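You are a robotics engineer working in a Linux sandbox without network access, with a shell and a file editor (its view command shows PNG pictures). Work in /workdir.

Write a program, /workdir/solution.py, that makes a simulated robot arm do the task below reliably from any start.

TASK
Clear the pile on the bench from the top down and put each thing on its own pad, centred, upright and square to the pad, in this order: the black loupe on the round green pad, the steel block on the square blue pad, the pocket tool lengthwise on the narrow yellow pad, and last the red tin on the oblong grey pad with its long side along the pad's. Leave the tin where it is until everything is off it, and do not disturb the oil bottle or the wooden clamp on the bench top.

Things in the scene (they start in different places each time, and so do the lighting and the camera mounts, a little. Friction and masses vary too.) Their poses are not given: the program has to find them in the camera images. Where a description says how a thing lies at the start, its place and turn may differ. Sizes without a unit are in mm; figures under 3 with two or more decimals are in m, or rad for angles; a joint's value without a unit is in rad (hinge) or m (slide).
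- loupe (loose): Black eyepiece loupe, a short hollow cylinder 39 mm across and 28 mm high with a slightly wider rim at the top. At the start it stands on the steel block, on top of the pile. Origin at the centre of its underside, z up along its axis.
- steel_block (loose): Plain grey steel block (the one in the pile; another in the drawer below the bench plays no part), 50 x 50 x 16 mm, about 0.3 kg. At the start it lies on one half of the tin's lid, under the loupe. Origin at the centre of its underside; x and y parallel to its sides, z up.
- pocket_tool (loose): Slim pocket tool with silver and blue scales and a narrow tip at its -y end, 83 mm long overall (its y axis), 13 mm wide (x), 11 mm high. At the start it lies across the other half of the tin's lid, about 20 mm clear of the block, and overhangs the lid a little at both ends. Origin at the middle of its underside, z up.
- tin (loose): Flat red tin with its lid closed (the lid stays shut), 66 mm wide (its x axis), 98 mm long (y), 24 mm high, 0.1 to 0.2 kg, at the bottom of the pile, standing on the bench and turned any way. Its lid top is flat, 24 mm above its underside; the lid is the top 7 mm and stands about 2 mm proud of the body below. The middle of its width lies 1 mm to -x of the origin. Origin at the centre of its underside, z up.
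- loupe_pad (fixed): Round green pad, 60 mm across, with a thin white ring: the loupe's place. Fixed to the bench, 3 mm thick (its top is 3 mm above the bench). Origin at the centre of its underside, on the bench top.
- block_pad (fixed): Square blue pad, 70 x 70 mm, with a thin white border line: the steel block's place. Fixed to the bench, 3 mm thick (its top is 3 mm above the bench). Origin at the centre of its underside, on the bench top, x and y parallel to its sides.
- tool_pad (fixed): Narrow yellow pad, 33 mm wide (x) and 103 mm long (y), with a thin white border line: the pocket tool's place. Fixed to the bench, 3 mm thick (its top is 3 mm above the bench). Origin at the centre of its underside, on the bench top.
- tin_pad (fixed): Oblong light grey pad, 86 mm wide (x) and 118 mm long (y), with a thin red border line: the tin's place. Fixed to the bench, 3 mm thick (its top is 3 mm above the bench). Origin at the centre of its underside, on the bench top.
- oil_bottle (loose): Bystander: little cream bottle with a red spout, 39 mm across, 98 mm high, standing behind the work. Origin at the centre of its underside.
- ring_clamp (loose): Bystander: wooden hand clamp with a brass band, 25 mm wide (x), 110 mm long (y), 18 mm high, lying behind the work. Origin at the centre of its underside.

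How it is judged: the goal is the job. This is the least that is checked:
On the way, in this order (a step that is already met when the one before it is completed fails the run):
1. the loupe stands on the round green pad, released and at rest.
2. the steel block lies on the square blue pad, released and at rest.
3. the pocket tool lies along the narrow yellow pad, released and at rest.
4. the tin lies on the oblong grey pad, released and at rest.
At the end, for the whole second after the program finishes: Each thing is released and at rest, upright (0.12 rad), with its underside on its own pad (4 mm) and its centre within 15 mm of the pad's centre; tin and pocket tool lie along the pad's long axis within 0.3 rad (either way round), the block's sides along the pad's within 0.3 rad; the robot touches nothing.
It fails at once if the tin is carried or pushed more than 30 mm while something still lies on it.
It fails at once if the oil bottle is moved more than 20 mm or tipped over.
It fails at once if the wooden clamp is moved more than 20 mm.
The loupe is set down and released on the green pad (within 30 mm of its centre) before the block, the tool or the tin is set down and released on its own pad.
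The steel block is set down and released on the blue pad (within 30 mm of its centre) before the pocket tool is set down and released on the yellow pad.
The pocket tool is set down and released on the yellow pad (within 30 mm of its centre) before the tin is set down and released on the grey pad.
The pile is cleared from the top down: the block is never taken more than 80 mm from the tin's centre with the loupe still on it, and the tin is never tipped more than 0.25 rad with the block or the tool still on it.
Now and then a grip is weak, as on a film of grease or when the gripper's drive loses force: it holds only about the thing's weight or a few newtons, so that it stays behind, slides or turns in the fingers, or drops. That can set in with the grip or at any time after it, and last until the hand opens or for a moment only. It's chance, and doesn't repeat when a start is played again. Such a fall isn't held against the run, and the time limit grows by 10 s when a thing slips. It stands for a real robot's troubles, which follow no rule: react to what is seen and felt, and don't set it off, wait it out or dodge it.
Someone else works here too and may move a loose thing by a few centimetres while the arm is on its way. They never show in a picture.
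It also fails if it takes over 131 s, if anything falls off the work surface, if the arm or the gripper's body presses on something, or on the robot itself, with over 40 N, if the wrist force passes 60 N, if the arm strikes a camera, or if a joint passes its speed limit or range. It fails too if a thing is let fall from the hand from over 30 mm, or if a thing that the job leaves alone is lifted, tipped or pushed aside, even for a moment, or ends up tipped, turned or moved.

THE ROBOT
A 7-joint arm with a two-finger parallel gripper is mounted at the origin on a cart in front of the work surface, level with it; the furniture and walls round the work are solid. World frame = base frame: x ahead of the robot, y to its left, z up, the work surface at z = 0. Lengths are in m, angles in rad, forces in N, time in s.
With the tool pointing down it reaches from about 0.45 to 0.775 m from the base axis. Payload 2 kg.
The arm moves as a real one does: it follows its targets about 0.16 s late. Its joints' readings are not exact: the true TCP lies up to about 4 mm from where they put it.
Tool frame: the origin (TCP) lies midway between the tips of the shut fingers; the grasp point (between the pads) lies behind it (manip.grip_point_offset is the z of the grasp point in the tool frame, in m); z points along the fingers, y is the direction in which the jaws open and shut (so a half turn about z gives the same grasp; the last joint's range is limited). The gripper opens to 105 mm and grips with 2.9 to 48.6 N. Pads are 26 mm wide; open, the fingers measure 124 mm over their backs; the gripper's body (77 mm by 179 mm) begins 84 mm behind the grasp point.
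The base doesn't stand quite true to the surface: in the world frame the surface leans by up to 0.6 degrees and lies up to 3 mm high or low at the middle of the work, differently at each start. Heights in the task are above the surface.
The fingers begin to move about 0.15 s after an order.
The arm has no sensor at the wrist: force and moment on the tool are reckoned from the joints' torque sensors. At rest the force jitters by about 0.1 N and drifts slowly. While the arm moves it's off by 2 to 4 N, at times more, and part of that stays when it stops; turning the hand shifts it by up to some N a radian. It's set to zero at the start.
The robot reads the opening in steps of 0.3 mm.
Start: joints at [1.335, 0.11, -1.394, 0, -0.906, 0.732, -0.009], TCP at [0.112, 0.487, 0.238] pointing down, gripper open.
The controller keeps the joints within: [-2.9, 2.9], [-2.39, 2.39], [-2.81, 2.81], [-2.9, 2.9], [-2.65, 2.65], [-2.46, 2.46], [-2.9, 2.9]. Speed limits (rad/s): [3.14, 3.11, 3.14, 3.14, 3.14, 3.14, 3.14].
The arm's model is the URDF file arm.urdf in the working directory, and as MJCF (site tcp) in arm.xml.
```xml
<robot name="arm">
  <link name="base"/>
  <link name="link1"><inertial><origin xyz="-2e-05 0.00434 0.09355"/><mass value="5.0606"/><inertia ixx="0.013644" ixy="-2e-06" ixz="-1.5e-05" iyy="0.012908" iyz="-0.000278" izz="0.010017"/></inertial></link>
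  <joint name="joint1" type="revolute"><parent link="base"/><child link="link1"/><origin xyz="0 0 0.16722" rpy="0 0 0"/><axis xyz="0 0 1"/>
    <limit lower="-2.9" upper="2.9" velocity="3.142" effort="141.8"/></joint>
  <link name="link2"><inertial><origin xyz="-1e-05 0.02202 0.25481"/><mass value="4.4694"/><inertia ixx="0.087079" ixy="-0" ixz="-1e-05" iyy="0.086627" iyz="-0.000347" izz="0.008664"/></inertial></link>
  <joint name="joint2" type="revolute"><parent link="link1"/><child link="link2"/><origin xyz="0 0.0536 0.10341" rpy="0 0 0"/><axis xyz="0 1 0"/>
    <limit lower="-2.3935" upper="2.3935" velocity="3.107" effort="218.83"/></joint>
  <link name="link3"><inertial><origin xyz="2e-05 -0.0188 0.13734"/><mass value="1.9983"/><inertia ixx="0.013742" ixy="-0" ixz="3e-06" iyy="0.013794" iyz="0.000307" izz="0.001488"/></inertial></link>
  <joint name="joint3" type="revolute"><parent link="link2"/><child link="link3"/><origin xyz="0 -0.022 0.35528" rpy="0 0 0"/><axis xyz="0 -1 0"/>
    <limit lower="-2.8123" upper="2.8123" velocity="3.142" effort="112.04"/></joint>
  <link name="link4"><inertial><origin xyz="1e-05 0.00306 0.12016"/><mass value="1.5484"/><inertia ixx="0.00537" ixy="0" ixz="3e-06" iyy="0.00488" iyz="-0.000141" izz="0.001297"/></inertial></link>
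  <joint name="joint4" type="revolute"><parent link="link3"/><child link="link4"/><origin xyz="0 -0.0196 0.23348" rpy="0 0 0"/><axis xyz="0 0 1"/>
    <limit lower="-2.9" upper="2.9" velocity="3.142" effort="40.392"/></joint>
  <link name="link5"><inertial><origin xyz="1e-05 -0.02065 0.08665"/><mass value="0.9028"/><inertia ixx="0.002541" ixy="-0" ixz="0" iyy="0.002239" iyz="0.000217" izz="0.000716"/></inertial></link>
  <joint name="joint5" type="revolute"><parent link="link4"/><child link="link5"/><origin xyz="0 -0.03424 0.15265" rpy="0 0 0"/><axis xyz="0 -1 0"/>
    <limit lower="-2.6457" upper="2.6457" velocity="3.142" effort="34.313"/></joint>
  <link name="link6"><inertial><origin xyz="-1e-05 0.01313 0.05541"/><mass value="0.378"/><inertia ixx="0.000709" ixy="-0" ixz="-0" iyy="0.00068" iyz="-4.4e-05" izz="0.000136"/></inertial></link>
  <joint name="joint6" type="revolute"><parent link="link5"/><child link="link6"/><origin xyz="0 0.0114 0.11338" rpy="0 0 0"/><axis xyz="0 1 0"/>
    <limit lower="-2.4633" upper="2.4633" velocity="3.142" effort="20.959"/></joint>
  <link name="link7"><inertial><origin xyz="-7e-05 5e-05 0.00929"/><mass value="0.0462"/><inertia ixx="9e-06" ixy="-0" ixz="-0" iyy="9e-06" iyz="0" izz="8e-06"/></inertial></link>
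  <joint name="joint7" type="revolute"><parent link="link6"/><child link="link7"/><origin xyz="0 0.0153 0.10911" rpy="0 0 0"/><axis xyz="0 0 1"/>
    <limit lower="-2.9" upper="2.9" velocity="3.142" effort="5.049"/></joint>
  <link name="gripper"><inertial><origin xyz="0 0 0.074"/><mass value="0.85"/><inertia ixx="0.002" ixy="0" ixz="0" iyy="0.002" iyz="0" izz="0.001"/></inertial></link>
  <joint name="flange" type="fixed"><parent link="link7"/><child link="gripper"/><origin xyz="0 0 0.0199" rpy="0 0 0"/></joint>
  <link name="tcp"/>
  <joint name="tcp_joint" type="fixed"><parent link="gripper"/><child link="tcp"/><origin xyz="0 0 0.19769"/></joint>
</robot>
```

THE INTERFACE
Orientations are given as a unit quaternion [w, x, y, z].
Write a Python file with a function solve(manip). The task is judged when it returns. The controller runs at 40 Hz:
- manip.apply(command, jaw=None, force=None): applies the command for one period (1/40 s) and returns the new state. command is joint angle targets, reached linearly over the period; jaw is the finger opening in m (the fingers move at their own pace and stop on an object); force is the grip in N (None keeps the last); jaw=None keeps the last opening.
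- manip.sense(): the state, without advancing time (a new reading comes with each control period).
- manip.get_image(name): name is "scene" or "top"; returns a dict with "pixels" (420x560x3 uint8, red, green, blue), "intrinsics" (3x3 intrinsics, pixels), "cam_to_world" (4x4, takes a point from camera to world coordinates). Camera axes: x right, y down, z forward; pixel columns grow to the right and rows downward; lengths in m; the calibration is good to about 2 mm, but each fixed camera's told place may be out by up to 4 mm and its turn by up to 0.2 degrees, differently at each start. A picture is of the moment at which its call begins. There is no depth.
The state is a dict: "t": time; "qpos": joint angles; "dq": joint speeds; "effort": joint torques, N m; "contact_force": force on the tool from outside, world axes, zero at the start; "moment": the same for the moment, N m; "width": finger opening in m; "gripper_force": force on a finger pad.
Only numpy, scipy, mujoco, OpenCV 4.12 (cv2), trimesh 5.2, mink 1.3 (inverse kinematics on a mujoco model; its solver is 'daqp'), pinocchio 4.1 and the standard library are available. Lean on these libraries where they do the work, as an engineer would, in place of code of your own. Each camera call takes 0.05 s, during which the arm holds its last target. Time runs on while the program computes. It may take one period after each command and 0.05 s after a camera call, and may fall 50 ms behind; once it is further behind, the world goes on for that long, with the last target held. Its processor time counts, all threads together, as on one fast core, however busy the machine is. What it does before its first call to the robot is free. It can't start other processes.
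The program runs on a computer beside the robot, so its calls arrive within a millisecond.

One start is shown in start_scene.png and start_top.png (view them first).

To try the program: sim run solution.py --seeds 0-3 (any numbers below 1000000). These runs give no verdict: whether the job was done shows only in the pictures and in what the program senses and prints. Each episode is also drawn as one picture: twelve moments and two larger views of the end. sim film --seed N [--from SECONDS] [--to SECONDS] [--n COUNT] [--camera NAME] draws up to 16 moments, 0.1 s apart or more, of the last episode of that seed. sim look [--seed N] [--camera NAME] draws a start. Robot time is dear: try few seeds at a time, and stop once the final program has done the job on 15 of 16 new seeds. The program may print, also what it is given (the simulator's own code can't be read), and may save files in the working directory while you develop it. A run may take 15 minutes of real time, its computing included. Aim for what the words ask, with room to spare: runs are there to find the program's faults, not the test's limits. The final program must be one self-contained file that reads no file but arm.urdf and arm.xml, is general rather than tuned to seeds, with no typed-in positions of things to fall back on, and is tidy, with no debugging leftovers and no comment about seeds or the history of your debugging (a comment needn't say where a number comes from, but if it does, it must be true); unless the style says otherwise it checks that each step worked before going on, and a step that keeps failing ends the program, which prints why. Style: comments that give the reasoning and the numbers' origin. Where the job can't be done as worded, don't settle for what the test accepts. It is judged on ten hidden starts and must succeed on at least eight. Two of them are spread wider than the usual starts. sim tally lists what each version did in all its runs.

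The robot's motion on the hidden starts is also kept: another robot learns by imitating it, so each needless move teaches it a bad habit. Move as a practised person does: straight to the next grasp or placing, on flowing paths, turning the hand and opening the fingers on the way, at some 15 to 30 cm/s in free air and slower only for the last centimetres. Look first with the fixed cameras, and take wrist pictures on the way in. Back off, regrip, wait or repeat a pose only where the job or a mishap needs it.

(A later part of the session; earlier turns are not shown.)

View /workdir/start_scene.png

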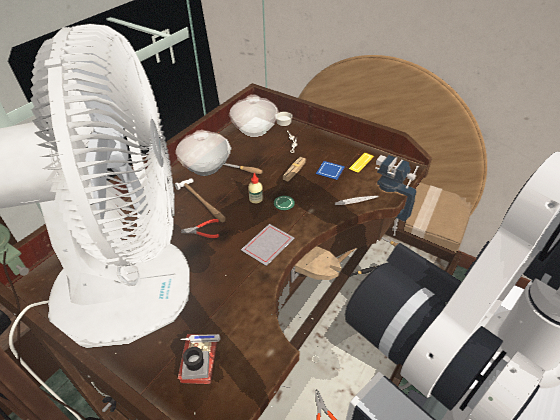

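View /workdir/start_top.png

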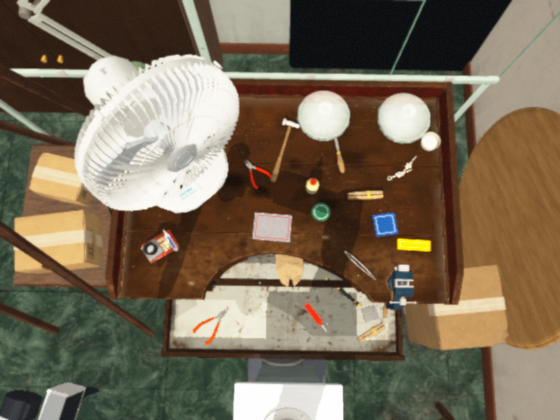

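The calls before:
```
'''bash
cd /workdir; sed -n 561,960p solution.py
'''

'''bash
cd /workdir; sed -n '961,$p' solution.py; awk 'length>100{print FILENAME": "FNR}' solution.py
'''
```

```text
    shape = np.broadcast_shapes(*(g.shape[:-1] for g in gaps))
    return np.concatenate([np.broadcast_to(g, shape + g.shape[-1:]) for g in gaps], -1)


def lean_for(pose):
    """How far the hand must lean back from the fan, about its fingertips.

    Some pads lie so near the fan that an upright wrist would strike it, and the force reading
    does not show such a touch. A load set down 0.09 rad askew still settles flat.
    """
    levers = np.r_[BODY_POINTS[:, 2], WRIST_POINTS[:, 2]]
    return np.clip(((FAN_CLEAR - fan_gaps(pose[:2], pose[2], pose[3])) / levers).max(), 0, 0.09)


class Arm:
    """Follows waypoints. A lead point runs along them at their speeds, and the command is its
    average over the last 0.35 s, which rounds the corners and eases every start and stop."""

    SMOOTHING = np.hanning(16)[1:-1] / np.hanning(16).sum()

    def __init__(self, manip):
        self.manip = manip
        self.model = mujoco.MjModel.from_xml_path("arm.xml")
        self.data = mujoco.MjData(self.model)
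        self.state = manip.sense()
        self.joints = np.array(self.state["qpos"])
        self.ik = mink.Configuration(self.model)
        self.tcp_task = mink.FrameTask("tcp", "site", position_cost=1.0, orientation_cost=0.5)
        # The spare freedom stays near the start's posture, with the forearm unrolled.
        self.posture_task = mink.PostureTask(self.model, np.array([0, 1, 1, 5, 1, 1, 0]) * 1e-3)
        self.posture_task.set_target(self.joints)
        self.plane = Estimate([2.5 * MM, 0.006, 0.005], MM)  # takes in the TCP's error of height
        self.jaw, self.grip_force = MAX_OPENING, None
        self.trail = deque(maxlen=len(self.SMOOTHING))
        self.leans = deque([0.0] * len(self.SMOOTHING), maxlen=len(self.SMOOTHING))
        self.waiting = False  # the lead point stays where it is
        self.forces = deque([self.state["contact_force"]] * 10, maxlen=10)
        self.halt()

    def pose(self):
        """The measured hand pose."""
        q = self.data.qpos[:] = self.state["qpos"]
        mujoco.mj_kinematics(self.model, self.data)
        x, y, z = self.data.site("tcp").xpos
        axes = self.data.site("tcp").xmat.reshape(3, 3)
        unwound = q[0] + np.pi / 2 - q[6]  # tells which whole turn the yaw is on
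        yaw = unwound + wrap(np.arctan2(axes[1, 1], axes[0, 1]) - unwound, 2 * np.pi)
        return np.array([x, y, z - plane_row((x, y)) @ self.plane.value, yaw])

    def solve_joints(self, pose, lean, start, rounds):
        c, s = np.cos(pose[3]), np.sin(pose[3])
        rotation = mink.SO3.from_matrix(np.array([[-s, c, 0], [c, s, 0], [0, 0, -1.0]]))
        rotation = mink.SO3.exp(lean * np.cross(FAN_AXIS, (0, 0, 1))) @ rotation
        position = pose[:3] + (0, 0, plane_row(pose) @ self.plane.value)
        self.tcp_task.set_target(mink.SE3.from_rotation_and_translation(rotation, position))
        self.ik.update(start)
        for _ in range(rounds):
            tasks = [self.tcp_task, self.posture_task]
            self.ik.integrate_inplace(mink.solve_ik(self.ik, tasks, 1.0, "daqp", 1e-9), 1.0)
        return self.ik.q

    def parts(self, joints=None):
        """Corner points of boxes round the arm, as it stands or with the given joints."""
        self.data.qpos[:] = self.state["qpos"] if joints is None else joints
        mujoco.mj_kinematics(self.model, self.data)
        finger = grid((-17, 17), (-4, 14), (100, 201)) * MM + (0, self.state["width"] / 2, 0)
        hulls = LINK_HULLS + [("gripper", finger), ("gripper", finger * (1, -1, 1))]
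        bodies = [(self.data.body(link), points) for link, points in hulls]
        return [body.xpos + points @ body.xmat.reshape(3, 3).T for body, points in bodies]

    def halt(self):
        """Stop at once, where the hand is."""
        self.jump_to(self.pose())
        self.waypoints = deque()

    def brake(self, floor):
        """Come gently to rest, but from now on stay above the given height."""
        self.waypoints = deque()
        self.trail.extend([np.maximum(p, (-np.inf, -np.inf, floor, -np.inf)) for p in self.trail])
        self.lead = self.trail[-1]

    def follow(self, waypoints):
        """Take a new list of (pose, speed)."""
        self.waypoints = deque(waypoints)

    def shift(self, offset):
        self.waypoints = deque((pose + offset, speed) for pose, speed in self.waypoints)

    def moving(self, early=0):
        """Whether the command is still under way; `early` calls it done so many periods sooner."""
        return bool(self.waypoints) or not np.array_equal(self.trail[early], self.lead)

    def advance(self):
        left = PERIOD
        while self.waypoints and left > 0 and not self.waiting:
            goal, speed = self.waypoints[0]
            step = goal - self.lead
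            duration = max(np.linalg.norm(step[:3]) / speed, abs(step[2]) / LIFT,
                           abs(step[3]) / TURN_RATE)
            if duration <= left:
                self.lead = self.waypoints.popleft()[0]
            else:
                self.lead = self.lead + step * left / duration
            left -= duration
        self.trail.append(self.lead)
        self.leans.append(lean_for(self.lead))

    def tick(self):
        self.advance()
        pose, lean = self.SMOOTHING @ np.array(self.trail), self.SMOOTHING @ np.array(self.leans)
        self.joints = self.solve_joints(pose, lean, self.joints, 2)
        self.state = self.manip.apply(self.joints, self.jaw, self.grip_force)
        self.forces.append(self.state["contact_force"])

    def picture(self, name):
        """Take a picture in stride: the two periods for which the call holds the target are
        made up for, one before it and one after. Also returns the arm's parts at that moment."""
        self.advance()
        self.tick()
        parts = self.parts()
        image = self.manip.get_image(name)
        self.advance()
        return image, parts

    def push(self):
        """The force's rise over the last 0.2 s; the reading itself drifts by several newtons."""
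        forces = np.array(self.forces)
        return forces[-1] - forces[:5].mean(0)

    def learn_height(self, row, error):
        """A touch came `error` higher than the plane says: correct it, and stay put."""
        self.plane.learn(row, error)
        self.halt()

    def jump_to(self, pose):
        """Order a small step without smoothing."""
        self.lead = pose
        self.trail.extend([pose] * self.trail.maxlen)


def hand_boxes(x, y, yaw, opening, held=None):
    """The hand's parts as boxes, their feet measured from the fingertips; x, y, yaw broadcast."""
    boxes = [Box(x, y, yaw, opening / 2 + FINGER_THICKNESS, FINGER_WIDTH / 2, 0, 0, 0),
             Box(x, y, yaw, 90 * MM, 45 * MM, 0, 0, BODY_FOOT)]
    if held:
        # A load may slide down unnoticed until only its top edge is held.
        size = held.box()
        boxes.append(Box(x, y, yaw, size.hx, size.hy + held.balance, size.radius, 0, -held.height))
    return boxes


def stacked(boxes):
    """Many boxes as one of arrays, which run along the last axis."""
    return Box(*np.array(boxes, float).T)


def clearance(parts, z, obstacles):
    """The least gap between the hand's parts, tips at height z, and obstacles that reach them."""
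    least = np.inf
    for part in parts:
        gaps = np.where(obstacles.top > z + part.foot - MM, gap(part, obstacles), np.inf)
        least = np.minimum(least, gaps.min(-1))
    return least


def arch(heights):
    """The lowest arch (upper hull) over evenly spaced heights."""
    hull = [0]
    while hull[-1] < len(heights) - 1:
        rest = heights[hull[-1] + 1:] - heights[hull[-1]]
        hull.append(hull[-1] + 1 + np.argmax(rest / np.arange(1, len(rest) + 1)))
    return np.interp(np.arange(len(heights)), hull, heights[hull])


def route(start, goal, opening, obstacles, held=None):
    """Waypoints up from start and across to above goal, no lower than either.

    The best of a fan of curves is taken: short, low, within reach and away from the fan. A load
    also stays over the bench, so that one that slips lands there and not in the drawer.
    """
    chord = goal[:2] - start[:2]
    length = np.hypot(*chord)
    t = np.linspace(0, 1, int(np.clip(length / 0.012, 3, 60)))
    bends = np.array([-0.2, -0.13, -0.08, -0.04, 0, 0.04, 0.08, 0.13, 0.2]) / max(length, 0.25)
    sideways = grid(bends, bends) @ np.array([3 * t * (1 - t) ** 2, 3 * t ** 2 * (1 - t)])
    xy = start[:2] + t[:, None] * chord + sideways[..., None] * turned(chord, np.pi / 2)
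    yaw = start[3] + t * (goal[3] - start[3])

    reach = np.linalg.norm(xy, axis=-1)
    trespass = np.maximum(0.47 - reach, 0) + np.maximum(reach - 0.75, 0)
    rough_z = np.maximum(start[2] + t * (goal[2] - start[2]), 0.06)
    trespass += 4 * np.maximum(1.5 * FAN_CLEAR - fan_gaps(xy, rough_z, yaw).min(-1), 0)
    if held:
        trespass += np.maximum(0.05 - depth_on_bench(xy), 0)
    lengths = np.linalg.norm(np.diff(xy, axis=1), axis=-1).sum(1)
    cost = lengths * (1 + 25 * trespass.mean(1))
    best = np.argsort(cost)[:24]
    xy, cost = xy[best], cost[best]

    need = np.tile(np.full(len(t), min(start[2], goal[2])), (len(xy), 1))
    need[:, 0], need[:, -1] = start[2], goal[2]
    for part in hand_boxes(xy[..., :1], xy[..., 1:], yaw[:, None], opening, held):
        gaps = gap(part, obstacles)
        # Keep 18 mm beside things too, but less near an end that itself lies close to one:
        # coming in low from the free side is safer than sinking along the thing's flank.
        margin = CLEAR
        for end, away in ((0, t), (-1, 1 - t)):
            near = gaps[0, end] - MM + 0.3 * length * away[:, None]
            margin = np.minimum(margin, np.where(gaps[0, end] > 2 * MM, near, CLEAR))
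        over = obstacles.top - part.foot + (LOAD_CLEAR if part.foot < 0 else CLEAR)
        need = np.maximum(need, np.where(gaps < margin, over, 0).max(-1))
    need = maximum_filter1d(need, 5, axis=1)  # smoothing cuts corners by some 25 mm: two points
    need = np.minimum(np.maximum.accumulate(need, 1),
                      np.maximum.accumulate(need[:, ::-1], 1)[:, ::-1])  # no dips on the way
    k = np.argmin(cost + need.max(1) + (4 if held else 1) * need.mean(1))
    heights = arch(need[k])
    if held:  # a load keeps low, on slopes of 1 in 5, to have less far to fall
        heights = np.minimum(heights, (need[k] - 0.2 * length * np.abs(t - t[:, None])).max(1))
    # Easing in and out over 4 and 6 cm lets the lagging arm leave and arrive upright, not aslant.
    speeds = np.minimum(np.interp(length * t, (0, 0.04), (LIFT, FAST)),
                        np.interp(length * (1 - t), (0, 0.06), (SINK, FAST)))
    return list(zip(np.c_[xy[k], heights, yaw], speeds))


def descent(above, goal, stages):
    """Waypoints straight down from a height; stages: (height to reach, speed), from the top."""
    return [(np.r_[goal[:2], z, goal[3]], speed) for z, speed in stages if z < above]


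def wrist_angle(xy, yaw):
    """The last joint's angle for a hand pose."""
    return np.arctan2(xy[1], xy[0]) + np.pi / 2 - yaw


def hand_yaws(xy, yaw, symmetry):
    """The hand's turns that grip alike, with the last joint 0.2 rad inside its range."""
    step = min(symmetry, np.pi) or np.pi / 12
    yaws = yaw + step * np.arange(-48, 49)
    return yaws[np.abs(wrist_angle(xy, yaws)) < 2.7]


def crowding(room):
    """The cost of little room, in radians of turning. 12 mm is ample for 4 mm of TCP error."""
    return (np.maximum(12 * MM - room, 0) / (5 * MM)) ** 2


# ------------------------------------------------------------------------------------ the job

# The hand's pose and opening for the grip; then the load's place and the hand's yaw there.
Plan = namedtuple("Plan", "pick opening spot place_yaw")
MATCHED = 0.42       # things in place score 0.5 to 0.9
FOUND = 0.5          # a search of a wide area meets more look-alikes
RELEASE = 5 * MM     # each finger's travel to let go


class Job:
    def __init__(self, manip):
        self.loads = make_loads()
        self.bystanders = make_bystanders()
        self.bench_points = whole_bench()
        self.arm = Arm(manip)
        self.cameras = {}
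        self.watcher = None
        self.in_doubt = False
        # Where the cameras show the hand, less where its joints put it: a few millimetres.
        self.offset = Estimate([3 * MM, 3 * MM, 0.005, 0.005], 1.5 * MM)

    # -------------------------------------------------------------- what is where

    def boxes(self, but=None):
        things = [t for t in self.loads if not t.lost] + self.bystanders
        return FURNITURE + [t.box() for t in things if t is not but]

    def level_at(self, load, xy):
        """The height of what would carry a load at xy: another load, a pad or the bench."""
        lower = [t for t in self.loads if t is not load and not t.lost
                 and t.level < load.level + load.height / 2]
        pads = [t.pad for t in self.loads]
        return max([t.top for t in lower + pads if t.covers_point(xy)], default=0.0)

    def take_view(self, name):
        image, parts = self.arm.picture(name)
        return View(self.cameras[name], parts, image["pixels"])

    def first_look(self):
        """Find everything from above, reconcile the two cameras, then fit in both at once."""
        loupe, block, tool, tin = self.loads
        pads = [load.pad for load in self.loads]
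        block.level = tool.level = tin.height
        loupe.level = block.top
        images = [self.arm.manip.get_image(name) for name in CAMERAS]
        cameras = [Camera(name, image["intrinsics"] @ np.linalg.inv(image["cam_to_world"])[:3],
                          np.ones(3)) for name, image in zip(CAMERAS, images)]

        def look():
            parts = self.arm.parts()
            return [View(camera, parts, image["pixels"]) for camera, image in zip(cameras, images)]

        def accept(thing, match):
            if match.score < MATCHED / 2:
                raise Stop(f"the {thing.name} is not to be seen")
            thing.pose = match.pose

        def find(thing, centres, others=()):
            accept(thing, finish(Matcher(thing, views[:1], others).search(centres, thing.level)))

        views = look()
        find(tin.pad, self.bench_points)
        cameras = [camera._replace(balance=view.white_balance(tin.pad))
                   for camera, view in zip(cameras, views)]
        views = look()
        points, taken = self.bench_points, tin.pad
        for thing in pads[:3] + [tin] + self.bystanders:
            # A place that is taken is searched no more: the yellow pad could pass for the clamp.
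            points = points[gap(taken.box(), Box(*points.T, 0, 0, 0, 0, 0)) > 10 * MM]
            find(thing, points)
            taken = thing
        for thing in (loupe, tool):
            find(thing, around(tin.pose, 0.055))
        block.pose = loupe.pose
        find(block, around(loupe.pose, 0.02), [loupe.box()])

        sightings = []
        for thing in pads + [self.bystanders[1], tool]:  # flat, so their height is beyond doubt
            matcher = Matcher(thing, views[1:], self.boxes(thing))
            centres = around(thing.pose, 0.024)  # the cameras have disagreed by up to 16 mm
            score = matcher.scores(centres, thing.pose[2:], thing.level)[0]
            match = matcher.refine(np.r_[centres[score.argmax()], thing.pose[2]], thing.level)
            if match.score > 0.6 and match.seen > 0.8:
                points = [np.r_[pose[:2], thing.top] for pose in (thing.pose, match.pose)]
                sightings.append((points[0], [v.project(p) for v, p in zip(views, points)]))
        if not sightings:
            raise Stop("the two cameras agree on nothing")
        projections, self.arm.plane.value = calibrate(images, sightings)
        self.arm.halt()
        for view, projection in zip(views, projections):
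            view.projection = projection
            self.cameras[view.name] = Camera(view.name, projection, view.balance)
        for thing in pads + self.bystanders + self.loads:
            accept(thing, Matcher(thing, views, self.boxes(thing)).refine(thing.pose, thing.level))

    def on_top(self, load):
        """The loads that lie on this one."""
        return [t for t in self.loads if not t.lost and t.level > load.level + load.height / 2
                and load.covers_point(t.pose)]

    def quality(self, view, load):
        """How well a view shows a load: 2 for measuring, 1 for noticing a move, 0 not at all."""
        if load.lost or self.on_top(load):
            return 0
        share = view.share(load.box(), self.boxes(load))
        return int(share > 0.5) + int(share > 0.85)

    def track(self, view, target=None):
        """Update every bare load that the view shows, following any that has moved (sliced)."""
        for load in self.loads:
            quality = self.quality(view, load)
            if not quality:
                continue
            tolerance = (5 if quality == 2 else 10) * MM
            matcher = Matcher(load, [view], self.boxes(load))
            yield
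            match = matcher.refine(load.pose, load.level)
            yield
            if match.score < FOUND or np.hypot(*(match.pose - load.pose)[:2]) > tolerance:
                self.in_doubt |= load is target
                found = yield from matcher.search(around(load.pose, 0.07), load.level)
                if found.score > match.score + 0.1 and found.seen > 0.5:
                    match = found
            if match.score < MATCHED:
                # A middling score proves nothing: the edge of the arm's shadow does that too.
                load.lost = match.score < MATCHED / 2 and quality == 2
                continue
            change = load.change_to(match.pose)
            distance = np.hypot(*change[:2])
            if distance > 10 * MM:
                load.pose = load.pose + change
                load.checked, load.offset_rows = quality == 2, None
                yield from self.follow_pile(load, load.pose - change, [view])
            elif quality == 2:
                if load.offset_rows is not None:
                    self.offset.learn(load.offset_rows, change[:2])
                # Small differences from an earlier measurement are noise, and are averaged.
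                noise = load.checked and distance < 4 * MM and abs(change[2]) < 0.1
                load.pose = load.pose + change * (0.3 if noise else 1)
                load.checked, load.offset_rows = True, None
        self.in_doubt = False

    def follow_pile(self, load, before, views):
        """A load has moved from a pose. See whether the rest of the pile went with it (sliced)."""
        pile = [t for t in self.loads if t is not load and not t.lost and not t.placed()
                and np.hypot(*(t.pose - before)[:2]) < 0.1]
        if pile and load.level > 5 * MM:
            turns = [load.pose[2] - before[2]] if load.symmetry else np.linspace(-0.75, 0.75, 11)
            guesses = [[t.pose for t in pile]]
            guesses += [[np.r_[load.pose[:2] + turned((t.pose - before)[:2], turn), t.pose[2] + turn]
                         for t in pile] for turn in turns]
            matchers = [Matcher(t, views, [load.box()]) for t in pile]
            totals = []
            for poses in guesses:
```

```text
                yield
                totals.append(sum(matcher.refine(pose, t.level).score
                                  for matcher, pose, t in zip(matchers, poses, pile)))
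            for t, pose in zip(pile, guesses[np.argmax(totals)]):
                t.pose = pose
        # One that has left its support has been measured at the wrong height.
        load.lost = abs(self.level_at(load, load.pose) - load.level) > 5 * MM

    def watch(self, target):
        """Keep an eye on the target and on what was just set down, more often when near."""
        while True:
            parts, worth = self.arm.parts(), {}
            for name in CAMERAS:
                view = View(self.cameras[name], parts)
                worth[name] = sum(self.quality(view, t) if t is target
                                  else 3 * (self.quality(view, t) == 2)
                                  for t in self.loads if t is target or not t.checked)
                yield
            name = max(worth, key=worth.get)
            far = target and np.hypot(*(target.pose[:2] - self.arm.lead[:2])) > 0.35
            due = self.arm.state["t"] + (0.05 if not worth[name] else 0.6 if far else 0.3)
            if worth[name]:
                yield from self.track(self.take_view(name), target)
            while self.arm.state["t"] < due:
                yield "idle"

    def tick(self):
        """One control period, with about half of it given to the watcher."""
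        until = time.process_time() + PERIOD / 2
        while self.watcher and time.process_time() < until and next(self.watcher) != "idle":
            pass
        self.arm.tick()

    def stop_watching(self):
        self.watcher, self.in_doubt, self.arm.waiting = None, False, False

    def viewpoint(self, boxes, cameras):
        """The nearest hand pose that shows each box to so many cameras, or failing that most."""
        here = self.arm.lead
        azimuth, reach = np.arctan2(here[1], here[0]), np.hypot(*here[:2])
        best = -1, None
        drawn_in = min(reach - 0.05, 0.54) if reach > 0.52 else reach
        swings = (0, -0.15, 0.15, -0.3, 0.3, -0.45, 0.45, -0.6, 0.6, -0.8, 0.8)
        for radius, swing in [(reach, 0)] + [(drawn_in, swing) for swing in swings]:
            pose = np.r_[turned(np.array([radius, 0]), azimuth + swing), 0.12, here[3] + swing]
            if abs(azimuth + swing) > 0.9 or fan_gaps(pose[:2], *pose[2:]).min() < FAN_CLEAR:
                continue
            joints = self.arm.joints + np.eye(7)[0] * swing
            parts = self.arm.parts(self.arm.solve_joints(pose, 0, joints, 4))
            views = [View(camera, parts) for camera in self.cameras.values()]
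            shown = np.mean([sorted(view.share(box, FURNITURE if cameras == 1 else ())
                                    for view in views)[-cameras:] for box in boxes])
            if shown > 0.97:
                return pose
            if shown > best[0] + 0.03:
                best = shown, pose
        return best[1]

    def go_to(self, pose, rise_to=0.0):
        """Travel with an empty hand, first rising straight to a height, and come to rest."""
        arm = self.arm
        start = np.r_[arm.lead[:2], max(arm.lead[2], rise_to), arm.lead[3]]
        arm.follow(route(start, pose, max(arm.jaw, arm.state["width"]), stacked(self.boxes())))
        while arm.moving():
            self.tick()

    def recover(self):
        """Stand clear and find the lost loads again, in both cameras and at any height."""
        for radius in (0.05, 0.16):
            lost = [load for load in self.loads if load.lost]
            areas = [Box(*load.pose, 0, 0, radius, load.height) for load in lost]
            # A lost load may be anywhere near the fingers, so they first rise clear of it.
            rise_to = max([load.top for load in lost] + [0.04]) + CLEAR
            self.go_to(self.viewpoint(areas, 2), rise_to)
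            views = [self.take_view(name) for name in CAMERAS]
            for load in lost:
                self.find_again(load, views, 2.5 * radius)
            if not any(load.lost for load in self.loads):
                return
        raise Stop("cannot find the " + " and the ".join(t.name for t in self.loads if t.lost)
                   + " lying upright on the bench")

    def find_again(self, load, views, radius):
        """Search round a load's last place, at every height it could lie at."""
        points = self.bench_points[np.hypot(*(self.bench_points - load.pose[:2]).T) < radius]
        near = [t for t in self.loads
                if t is not load and np.hypot(*(t.pose - load.pose)[:2]) < radius + 0.05]
        # Things on their pads are where they are believed to be; the pile may have been moved.
        settled = [t.box() for t in self.loads if t.placed() and not t.lost]
        before, matches = (load.pose, load.level), []
        for level in {0.0} | {t.top for t in near}:
            load.level = level
            matcher = Matcher(load, views, FURNITURE + settled)
            match = finish(matcher.search(points, level))
            pads = [t.pad.top for t in self.loads if t.pad.covers_point(match.pose)]
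            match = matcher.refine(match.pose, max([level] + pads))
            box = load.box()._replace(x=match.pose[0], y=match.pose[1], yaw=match.pose[2])
            free = all(gap(box, b) > -4 * MM for b in settled if b.top > level + 5 * MM)
            # Seen by both cameras, it scores well only at its true height.
            sure = match.seen > 1.3 or (
                match.seen > 0.7 and abs(self.level_at(load, match.pose) - level) < 5 * MM)
            if free and sure and match.score > FOUND:
                matches.append(match)
        for match in sorted(matches, key=lambda m: -m.score):
            load.pose, load.level = before[0], match.level
            load.pose = load.pose + load.change_to(match.pose)
            finish(self.follow_pile(load, before[0], views))
            if not load.lost:
                load.checked, load.offset_rows = True, None
                return
        load.pose, load.level = before

    # -------------------------------------------------------------- handling one load

    def hand_offset(self, xy):
        return offset_rows(xy) @ self.offset.value

    def plan(self, load):
        """The grip and the placing that leave the fingers room and turn the wrist least."""
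        obstacles, pad = stacked(self.boxes(load)), load.pad
        xy = load.pose[:2] + turned(np.array([0, load.balance]), load.pose[2])
        z = load.level + load.tip_height
        pick_yaws = hand_yaws(xy, load.pose[2], load.symmetry)
        spare = np.array([16, 12, 9, 6]) * MM  # beside each finger
        openings = np.minimum(load.width + 2 * spare, MAX_OPENING)
        room = clearance(hand_boxes(*xy, pick_yaws[:, None, None], openings[:, None]), z, obstacles)
        room_by_fan = fan_gaps(xy, load.top + CLEAR, pick_yaws)[:, :len(BODY_POINTS)].min(1)
        pick_costs = crowding(room) + crowding(spare) + crowding(room_by_fan / 2)[:, None]

        # Beside the vice the load may have to sit a few millimetres off the pad's centre.
        nudges = np.vstack([[0, 0], circle(3, 6)[0]])
        spots = pad.pose[:2] + nudges
        place_yaws = hand_yaws(pad.pose, pad.pose[2], load.symmetry)
        parts = hand_boxes(spots[:, :1], spots[:, 1:], place_yaws[:, None, None],
                           load.width + 2 * RELEASE, load)
        room = clearance(parts, pad.top + load.tip_height, obstacles)
        room_by_fan = fan_gaps(pad.pose[:2], 0.05, place_yaws)[:, :len(BODY_POINTS)].min(1)
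        place_costs = (crowding(room + 2 * MM) + crowding(room_by_fan / 2)[:, None]
                       + np.hypot(*nudges.T) / (6 * MM))

        now = wrist_angle(self.arm.lead, self.arm.lead[3])
        first, second = wrist_angle(xy, pick_yaws)[:, None], wrist_angle(pad.pose, place_yaws)
        cost = (abs(first - now) + 1.1 * abs(second - first) + 0.1 * abs(second)
                + pick_costs.min(1)[:, None] + place_costs.min(1))
        i, j = np.unravel_index(cost.argmin(), cost.shape)
        return Plan(np.r_[xy - self.hand_offset(xy), z, pick_yaws[i]],
                    openings[pick_costs[i].argmin()], spots[place_costs[j].argmin()], place_yaws[j])

    def careful_below(self, height, parts, load):
        """Where a descent turns careful: at the given height, or above a close neighbour."""
        obstacles = stacked(self.boxes(load))
        for part in parts:
            close = obstacles.top[gap(part, obstacles) < 8 * MM]
            height = max(height, close.max(initial=0) - part.foot + 5 * MM)
        return height

    def next_load(self):
        return next((load for load in self.loads if not load.placed()), None)

    def aim(self, load):
        """Set off for the load. Returns the plan and the number of waypoints in the descent."""
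        arm, plan = self.arm, self.plan(load)
        x, y, z, yaw = plan.pick
        path = route(arm.lead, plan.pick, max(plan.opening, arm.state["width"]),
                     stacked(self.boxes()))
        careful = self.careful_below(load.top + 6 * MM, hand_boxes(x, y, yaw, plan.opening), load)
        last = [(z + 6 * MM, CAREFUL), (z - 12 * MM, FEEL)] if load.thin else [(z, CAREFUL)]
        down = descent(path[-1][0][2], plan.pick, [(careful, SINK)] + last)
        arm.follow(path + down)
        return plan, len(down)

    def reach(self, load):
        """Bring the open fingers round the load, watching it on the way. None if that fails."""
        arm = self.arm
        load.checked, self.watcher = False, self.watch(load)
        (plan, stages), aimed = self.aim(load), load.pose
        while arm.moving(early=7):  # the fingers are slow to start, so they get their order early
            change = load.pose - aimed
            if np.hypot(*change[:2]) > 6 * MM or abs(change[2]) > 0.15:
                print(f"the {load.name} has moved by {np.hypot(*change[:2]) / MM:.0f} mm")
                plan, stages = self.aim(load)
            elif change.any():
                offset = np.insert(change, 2, 0)
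                arm.shift(offset)
                plan = plan._replace(pick=plan.pick + offset)
            aimed = load.pose

            x, y, z, yaw = arm.pose()
            landing = len(arm.waypoints) <= stages
            fingers = hand_boxes(x, y, yaw, plan.opening)[:1]
            if landing or clearance(fingers, z - 4 * MM, stacked(self.boxes())) > 5 * MM:
                arm.jaw = plan.opening
            if landing and z < load.top + 15 * MM and not self.in_doubt:
                self.stop_watching()
            arm.waiting = landing and self.in_doubt
            self.tick()
            if landing and z < load.top + 12 * MM and arm.push()[2] > 4.5:
                return plan if self.fingers_landed(load) else None
            if self.bumped():
                load.lost = True
            if any(t.lost for t in self.loads) or self.next_load() is not load:
                return None
        return plan

    def bumped(self):
        """Stop if the hand has run into something; in free air the push stays under 5 N."""
        force, push = self.arm.state["contact_force"], self.arm.push()
        easing = np.linalg.norm(force) < np.linalg.norm(force - push)  # leaving a touch
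        if np.linalg.norm(push) < 10 or easing:
            return False
        print("the hand has met something in its way")
        self.arm.halt()
        return True

    def fingers_landed(self, load):
        """The fingertips have met something. True if it is what the load lies on."""
        arm = self.arm
        self.stop_watching()
        arm.halt()
        error = arm.lead[2] - load.level
        if error > 9 * MM:
            print(f"the fingers have met something above the {load.name}")
            load.lost = True
            return False
        arm.learn_height(plane_row(arm.lead), error)
        # Ease off, or the closing fingers would drag the support along. The joints stick, so
        # the order to rise has to lead by some millimetres until the hand stirs.
        touched = arm.lead
        arm.jump_to(touched + (0, 0, 9 * MM, 0))
        for _ in range(30):
            self.tick()
            if arm.pose()[2] > touched[2] + 0.7 * MM:
                break
        arm.jump_to(touched + (0, 0, 2 * MM, 0))
        return True

    def grip(self, load, plan):
        """Close the fingers; True if they hold something of the load's width."""
        arm = self.arm
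        arm.jaw, arm.grip_force = 0.0, load.force
        start = arm.state["width"]
        widths = deque([np.inf] * 3, maxlen=3)
        for _ in range(60):
            self.tick()
            widths.append(arm.state["width"])
            if widths[-1] < start - 2 * MM and widths[0] - widths[-1] < 0.5 * MM:
                break
        excess = arm.state["width"] - load.width
        if abs(excess) < 5 * MM:
            return True
        print(f"the fingers shut to {arm.state['width'] / MM:.0f} mm, not on the {load.name}")
        self.open_to(max(plan.opening, arm.state["width"] + 2 * RELEASE))
        if load.level > 5 * MM and abs(arm.state["width"] - self.loads[-1].width) < 4 * MM:
            arm.learn_height(plane_row(arm.lead), load.tip_height)  # low enough to catch the tin
        load.lost = True
        return False

    def open_to(self, opening):
        arm = self.arm
        arm.jaw = min(opening, MAX_OPENING)
        for _ in range(40):
            self.tick()
            if arm.state["width"] > arm.jaw - 6 * MM:
                return
        raise Stop("the fingers do not open")

    def carry(self, load, plan):
        """Take the gripped load to its pad, lower it until it touches, and let go.

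        Returns False if the grip goes weak before the load is off its place, with the fingers
        open round it again.
        """
        arm, pad = self.arm, load.pad
        gripped, picked, held_width = arm.lead, arm.pose(), arm.state["width"]
        # The jaws have centred the load between them; along the pads it lies as it did.
        along = turned(np.array([0, 1.0]), picked[3])
        turning = turned(np.eye(2), plan.place_yaw - picked[3]).T @ np.outer(along, along)
        in_hand = turning @ (load.pose[:2] - picked[:2] - self.hand_offset(picked))
        z = pad.top + load.tip_height
        place = np.r_[plan.spot - in_hand - self.hand_offset(plan.spot), z, plan.place_yaw]
        slid = pad.top + load.height  # the hand's height if the load lands having slid all it can
        careful = self.careful_below(slid + 5 * MM,
                                     hand_boxes(*place[[0, 1, 3]], load.width, load), load)

        def set_off(height, extra):
            """Straight up first: a load that stays behind is then not dragged over as well."""
            path = route(np.r_[arm.lead[:2], height + extra, arm.lead[3]],
                         np.r_[place[:2], slid + extra, place[3]],
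                         load.width, stacked(self.boxes(load)), load)
            stages = [(careful, SINK), (z + 7 * MM, CAREFUL), (z - 14 * MM, FEEL)]
            arm.follow(path + descent(path[-1][0][2], place, stages))

        set_off(load.top, LOAD_CLEAR)
        load.checked, bumps = False, 0
        while True:
            self.tick()
            here = arm.pose()
            if arm.state["width"] < held_width - 4 * MM:
                print(f"the {load.name} has slipped out of the fingers")
                arm.jaw = held_width + 2 * RELEASE  # or the fingers would pinch it on its way out
                arm.brake(here[2] + 5 * MM)
                load.pose, load.lost = np.r_[here[:2], load.pose[2]], True
                while arm.moving():
                    self.tick()
                return True
            # A sound grip reads within a few percent of the ordered force.
            weak = arm.state["gripper_force"] < 0.9 * load.force
            if weak and np.linalg.norm((here - picked)[:3]) < 1.5 * MM:
                print(f"the grip on the {load.name} is weak")
                arm.halt()
                arm.jump_to(gripped)
                self.open_to(held_width + 2 * RELEASE)
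                return False
            over_pad = np.hypot(*(here - place)[:2]) < 6 * MM and here[2] < slid + 10 * MM
            touched = arm.push()[2] > 5.5
            # A weak grip lets the load slide up at the touch, unfelt. Then the height must do:
            # 5 mm below where it was due, it is on the pad or all but on it.
            if over_pad and (touched or here[2] < z - (MM if weak else 5 * MM)):
                break
            if not over_pad and self.bumped():
                bumps += 1
                if bumps > 2:
                    raise Stop(f"the way to the {pad.name} is blocked")
                set_off(here[2], 25 * MM)
            if not arm.moving():
                raise Stop(f"the {load.name} does not meet the {pad.name}")
        arm.halt()
        error = (here[2] - pad.top) - (picked[2] - load.level)
        # More than 6 mm is a load that has slid, not the bench's slope.
        if touched and abs(error) < 6 * MM and lean_for(picked) + lean_for(here) < 0.02:
            arm.learn_height(plane_row(here) - plane_row(picked), error)
        load.pose = np.r_[here[:2] + self.hand_offset(here) + in_hand,
                          load.pose[2] + here[3] - picked[3]]
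        load.level = pad.top
        load.offset_rows = offset_rows(here) - turning @ offset_rows(picked)
        self.open_to(held_width + 2 * RELEASE)
        return True

    def withdraw(self):
        """Lift the hand clear, checking on the way whatever has not been seen on its pad."""
        unchecked = [load for load in self.loads if not load.checked]
        self.watcher = self.watch(None)
        self.go_to(self.viewpoint([load.box() for load in unchecked or self.loads], 1))
        for _ in range(40):
            if all(load.checked or load.lost for load in self.loads) and not self.in_doubt:
                break
            self.tick()
        self.stop_watching()
        for load in self.loads:
            load.lost |= not load.checked

    def run(self):
        self.first_look()
        while True:
            if any(load.lost for load in self.loads):
                self.recover()
            load = self.next_load()
            if load is None:
                if all(load.checked for load in self.loads):
                    return
                self.withdraw()
                continue
            load.count_try()
            plan = self.reach(load)
            self.stop_watching()
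            while plan and self.grip(load, plan) and not self.carry(load, plan):
                load.count_try()


def solve(manip):
    job = Job(manip)
    try:
        job.run()
    except Stop as reason:
        print(f"stopped: {reason}")
        return
    for load in job.loads:
        distance, turn = load.misplacement()
        print(f"{load.name}: {distance / MM:.1f} mm from its pad's centre, turned {turn:.2f} rad")
solution.py: 501
solution.py: 956
```

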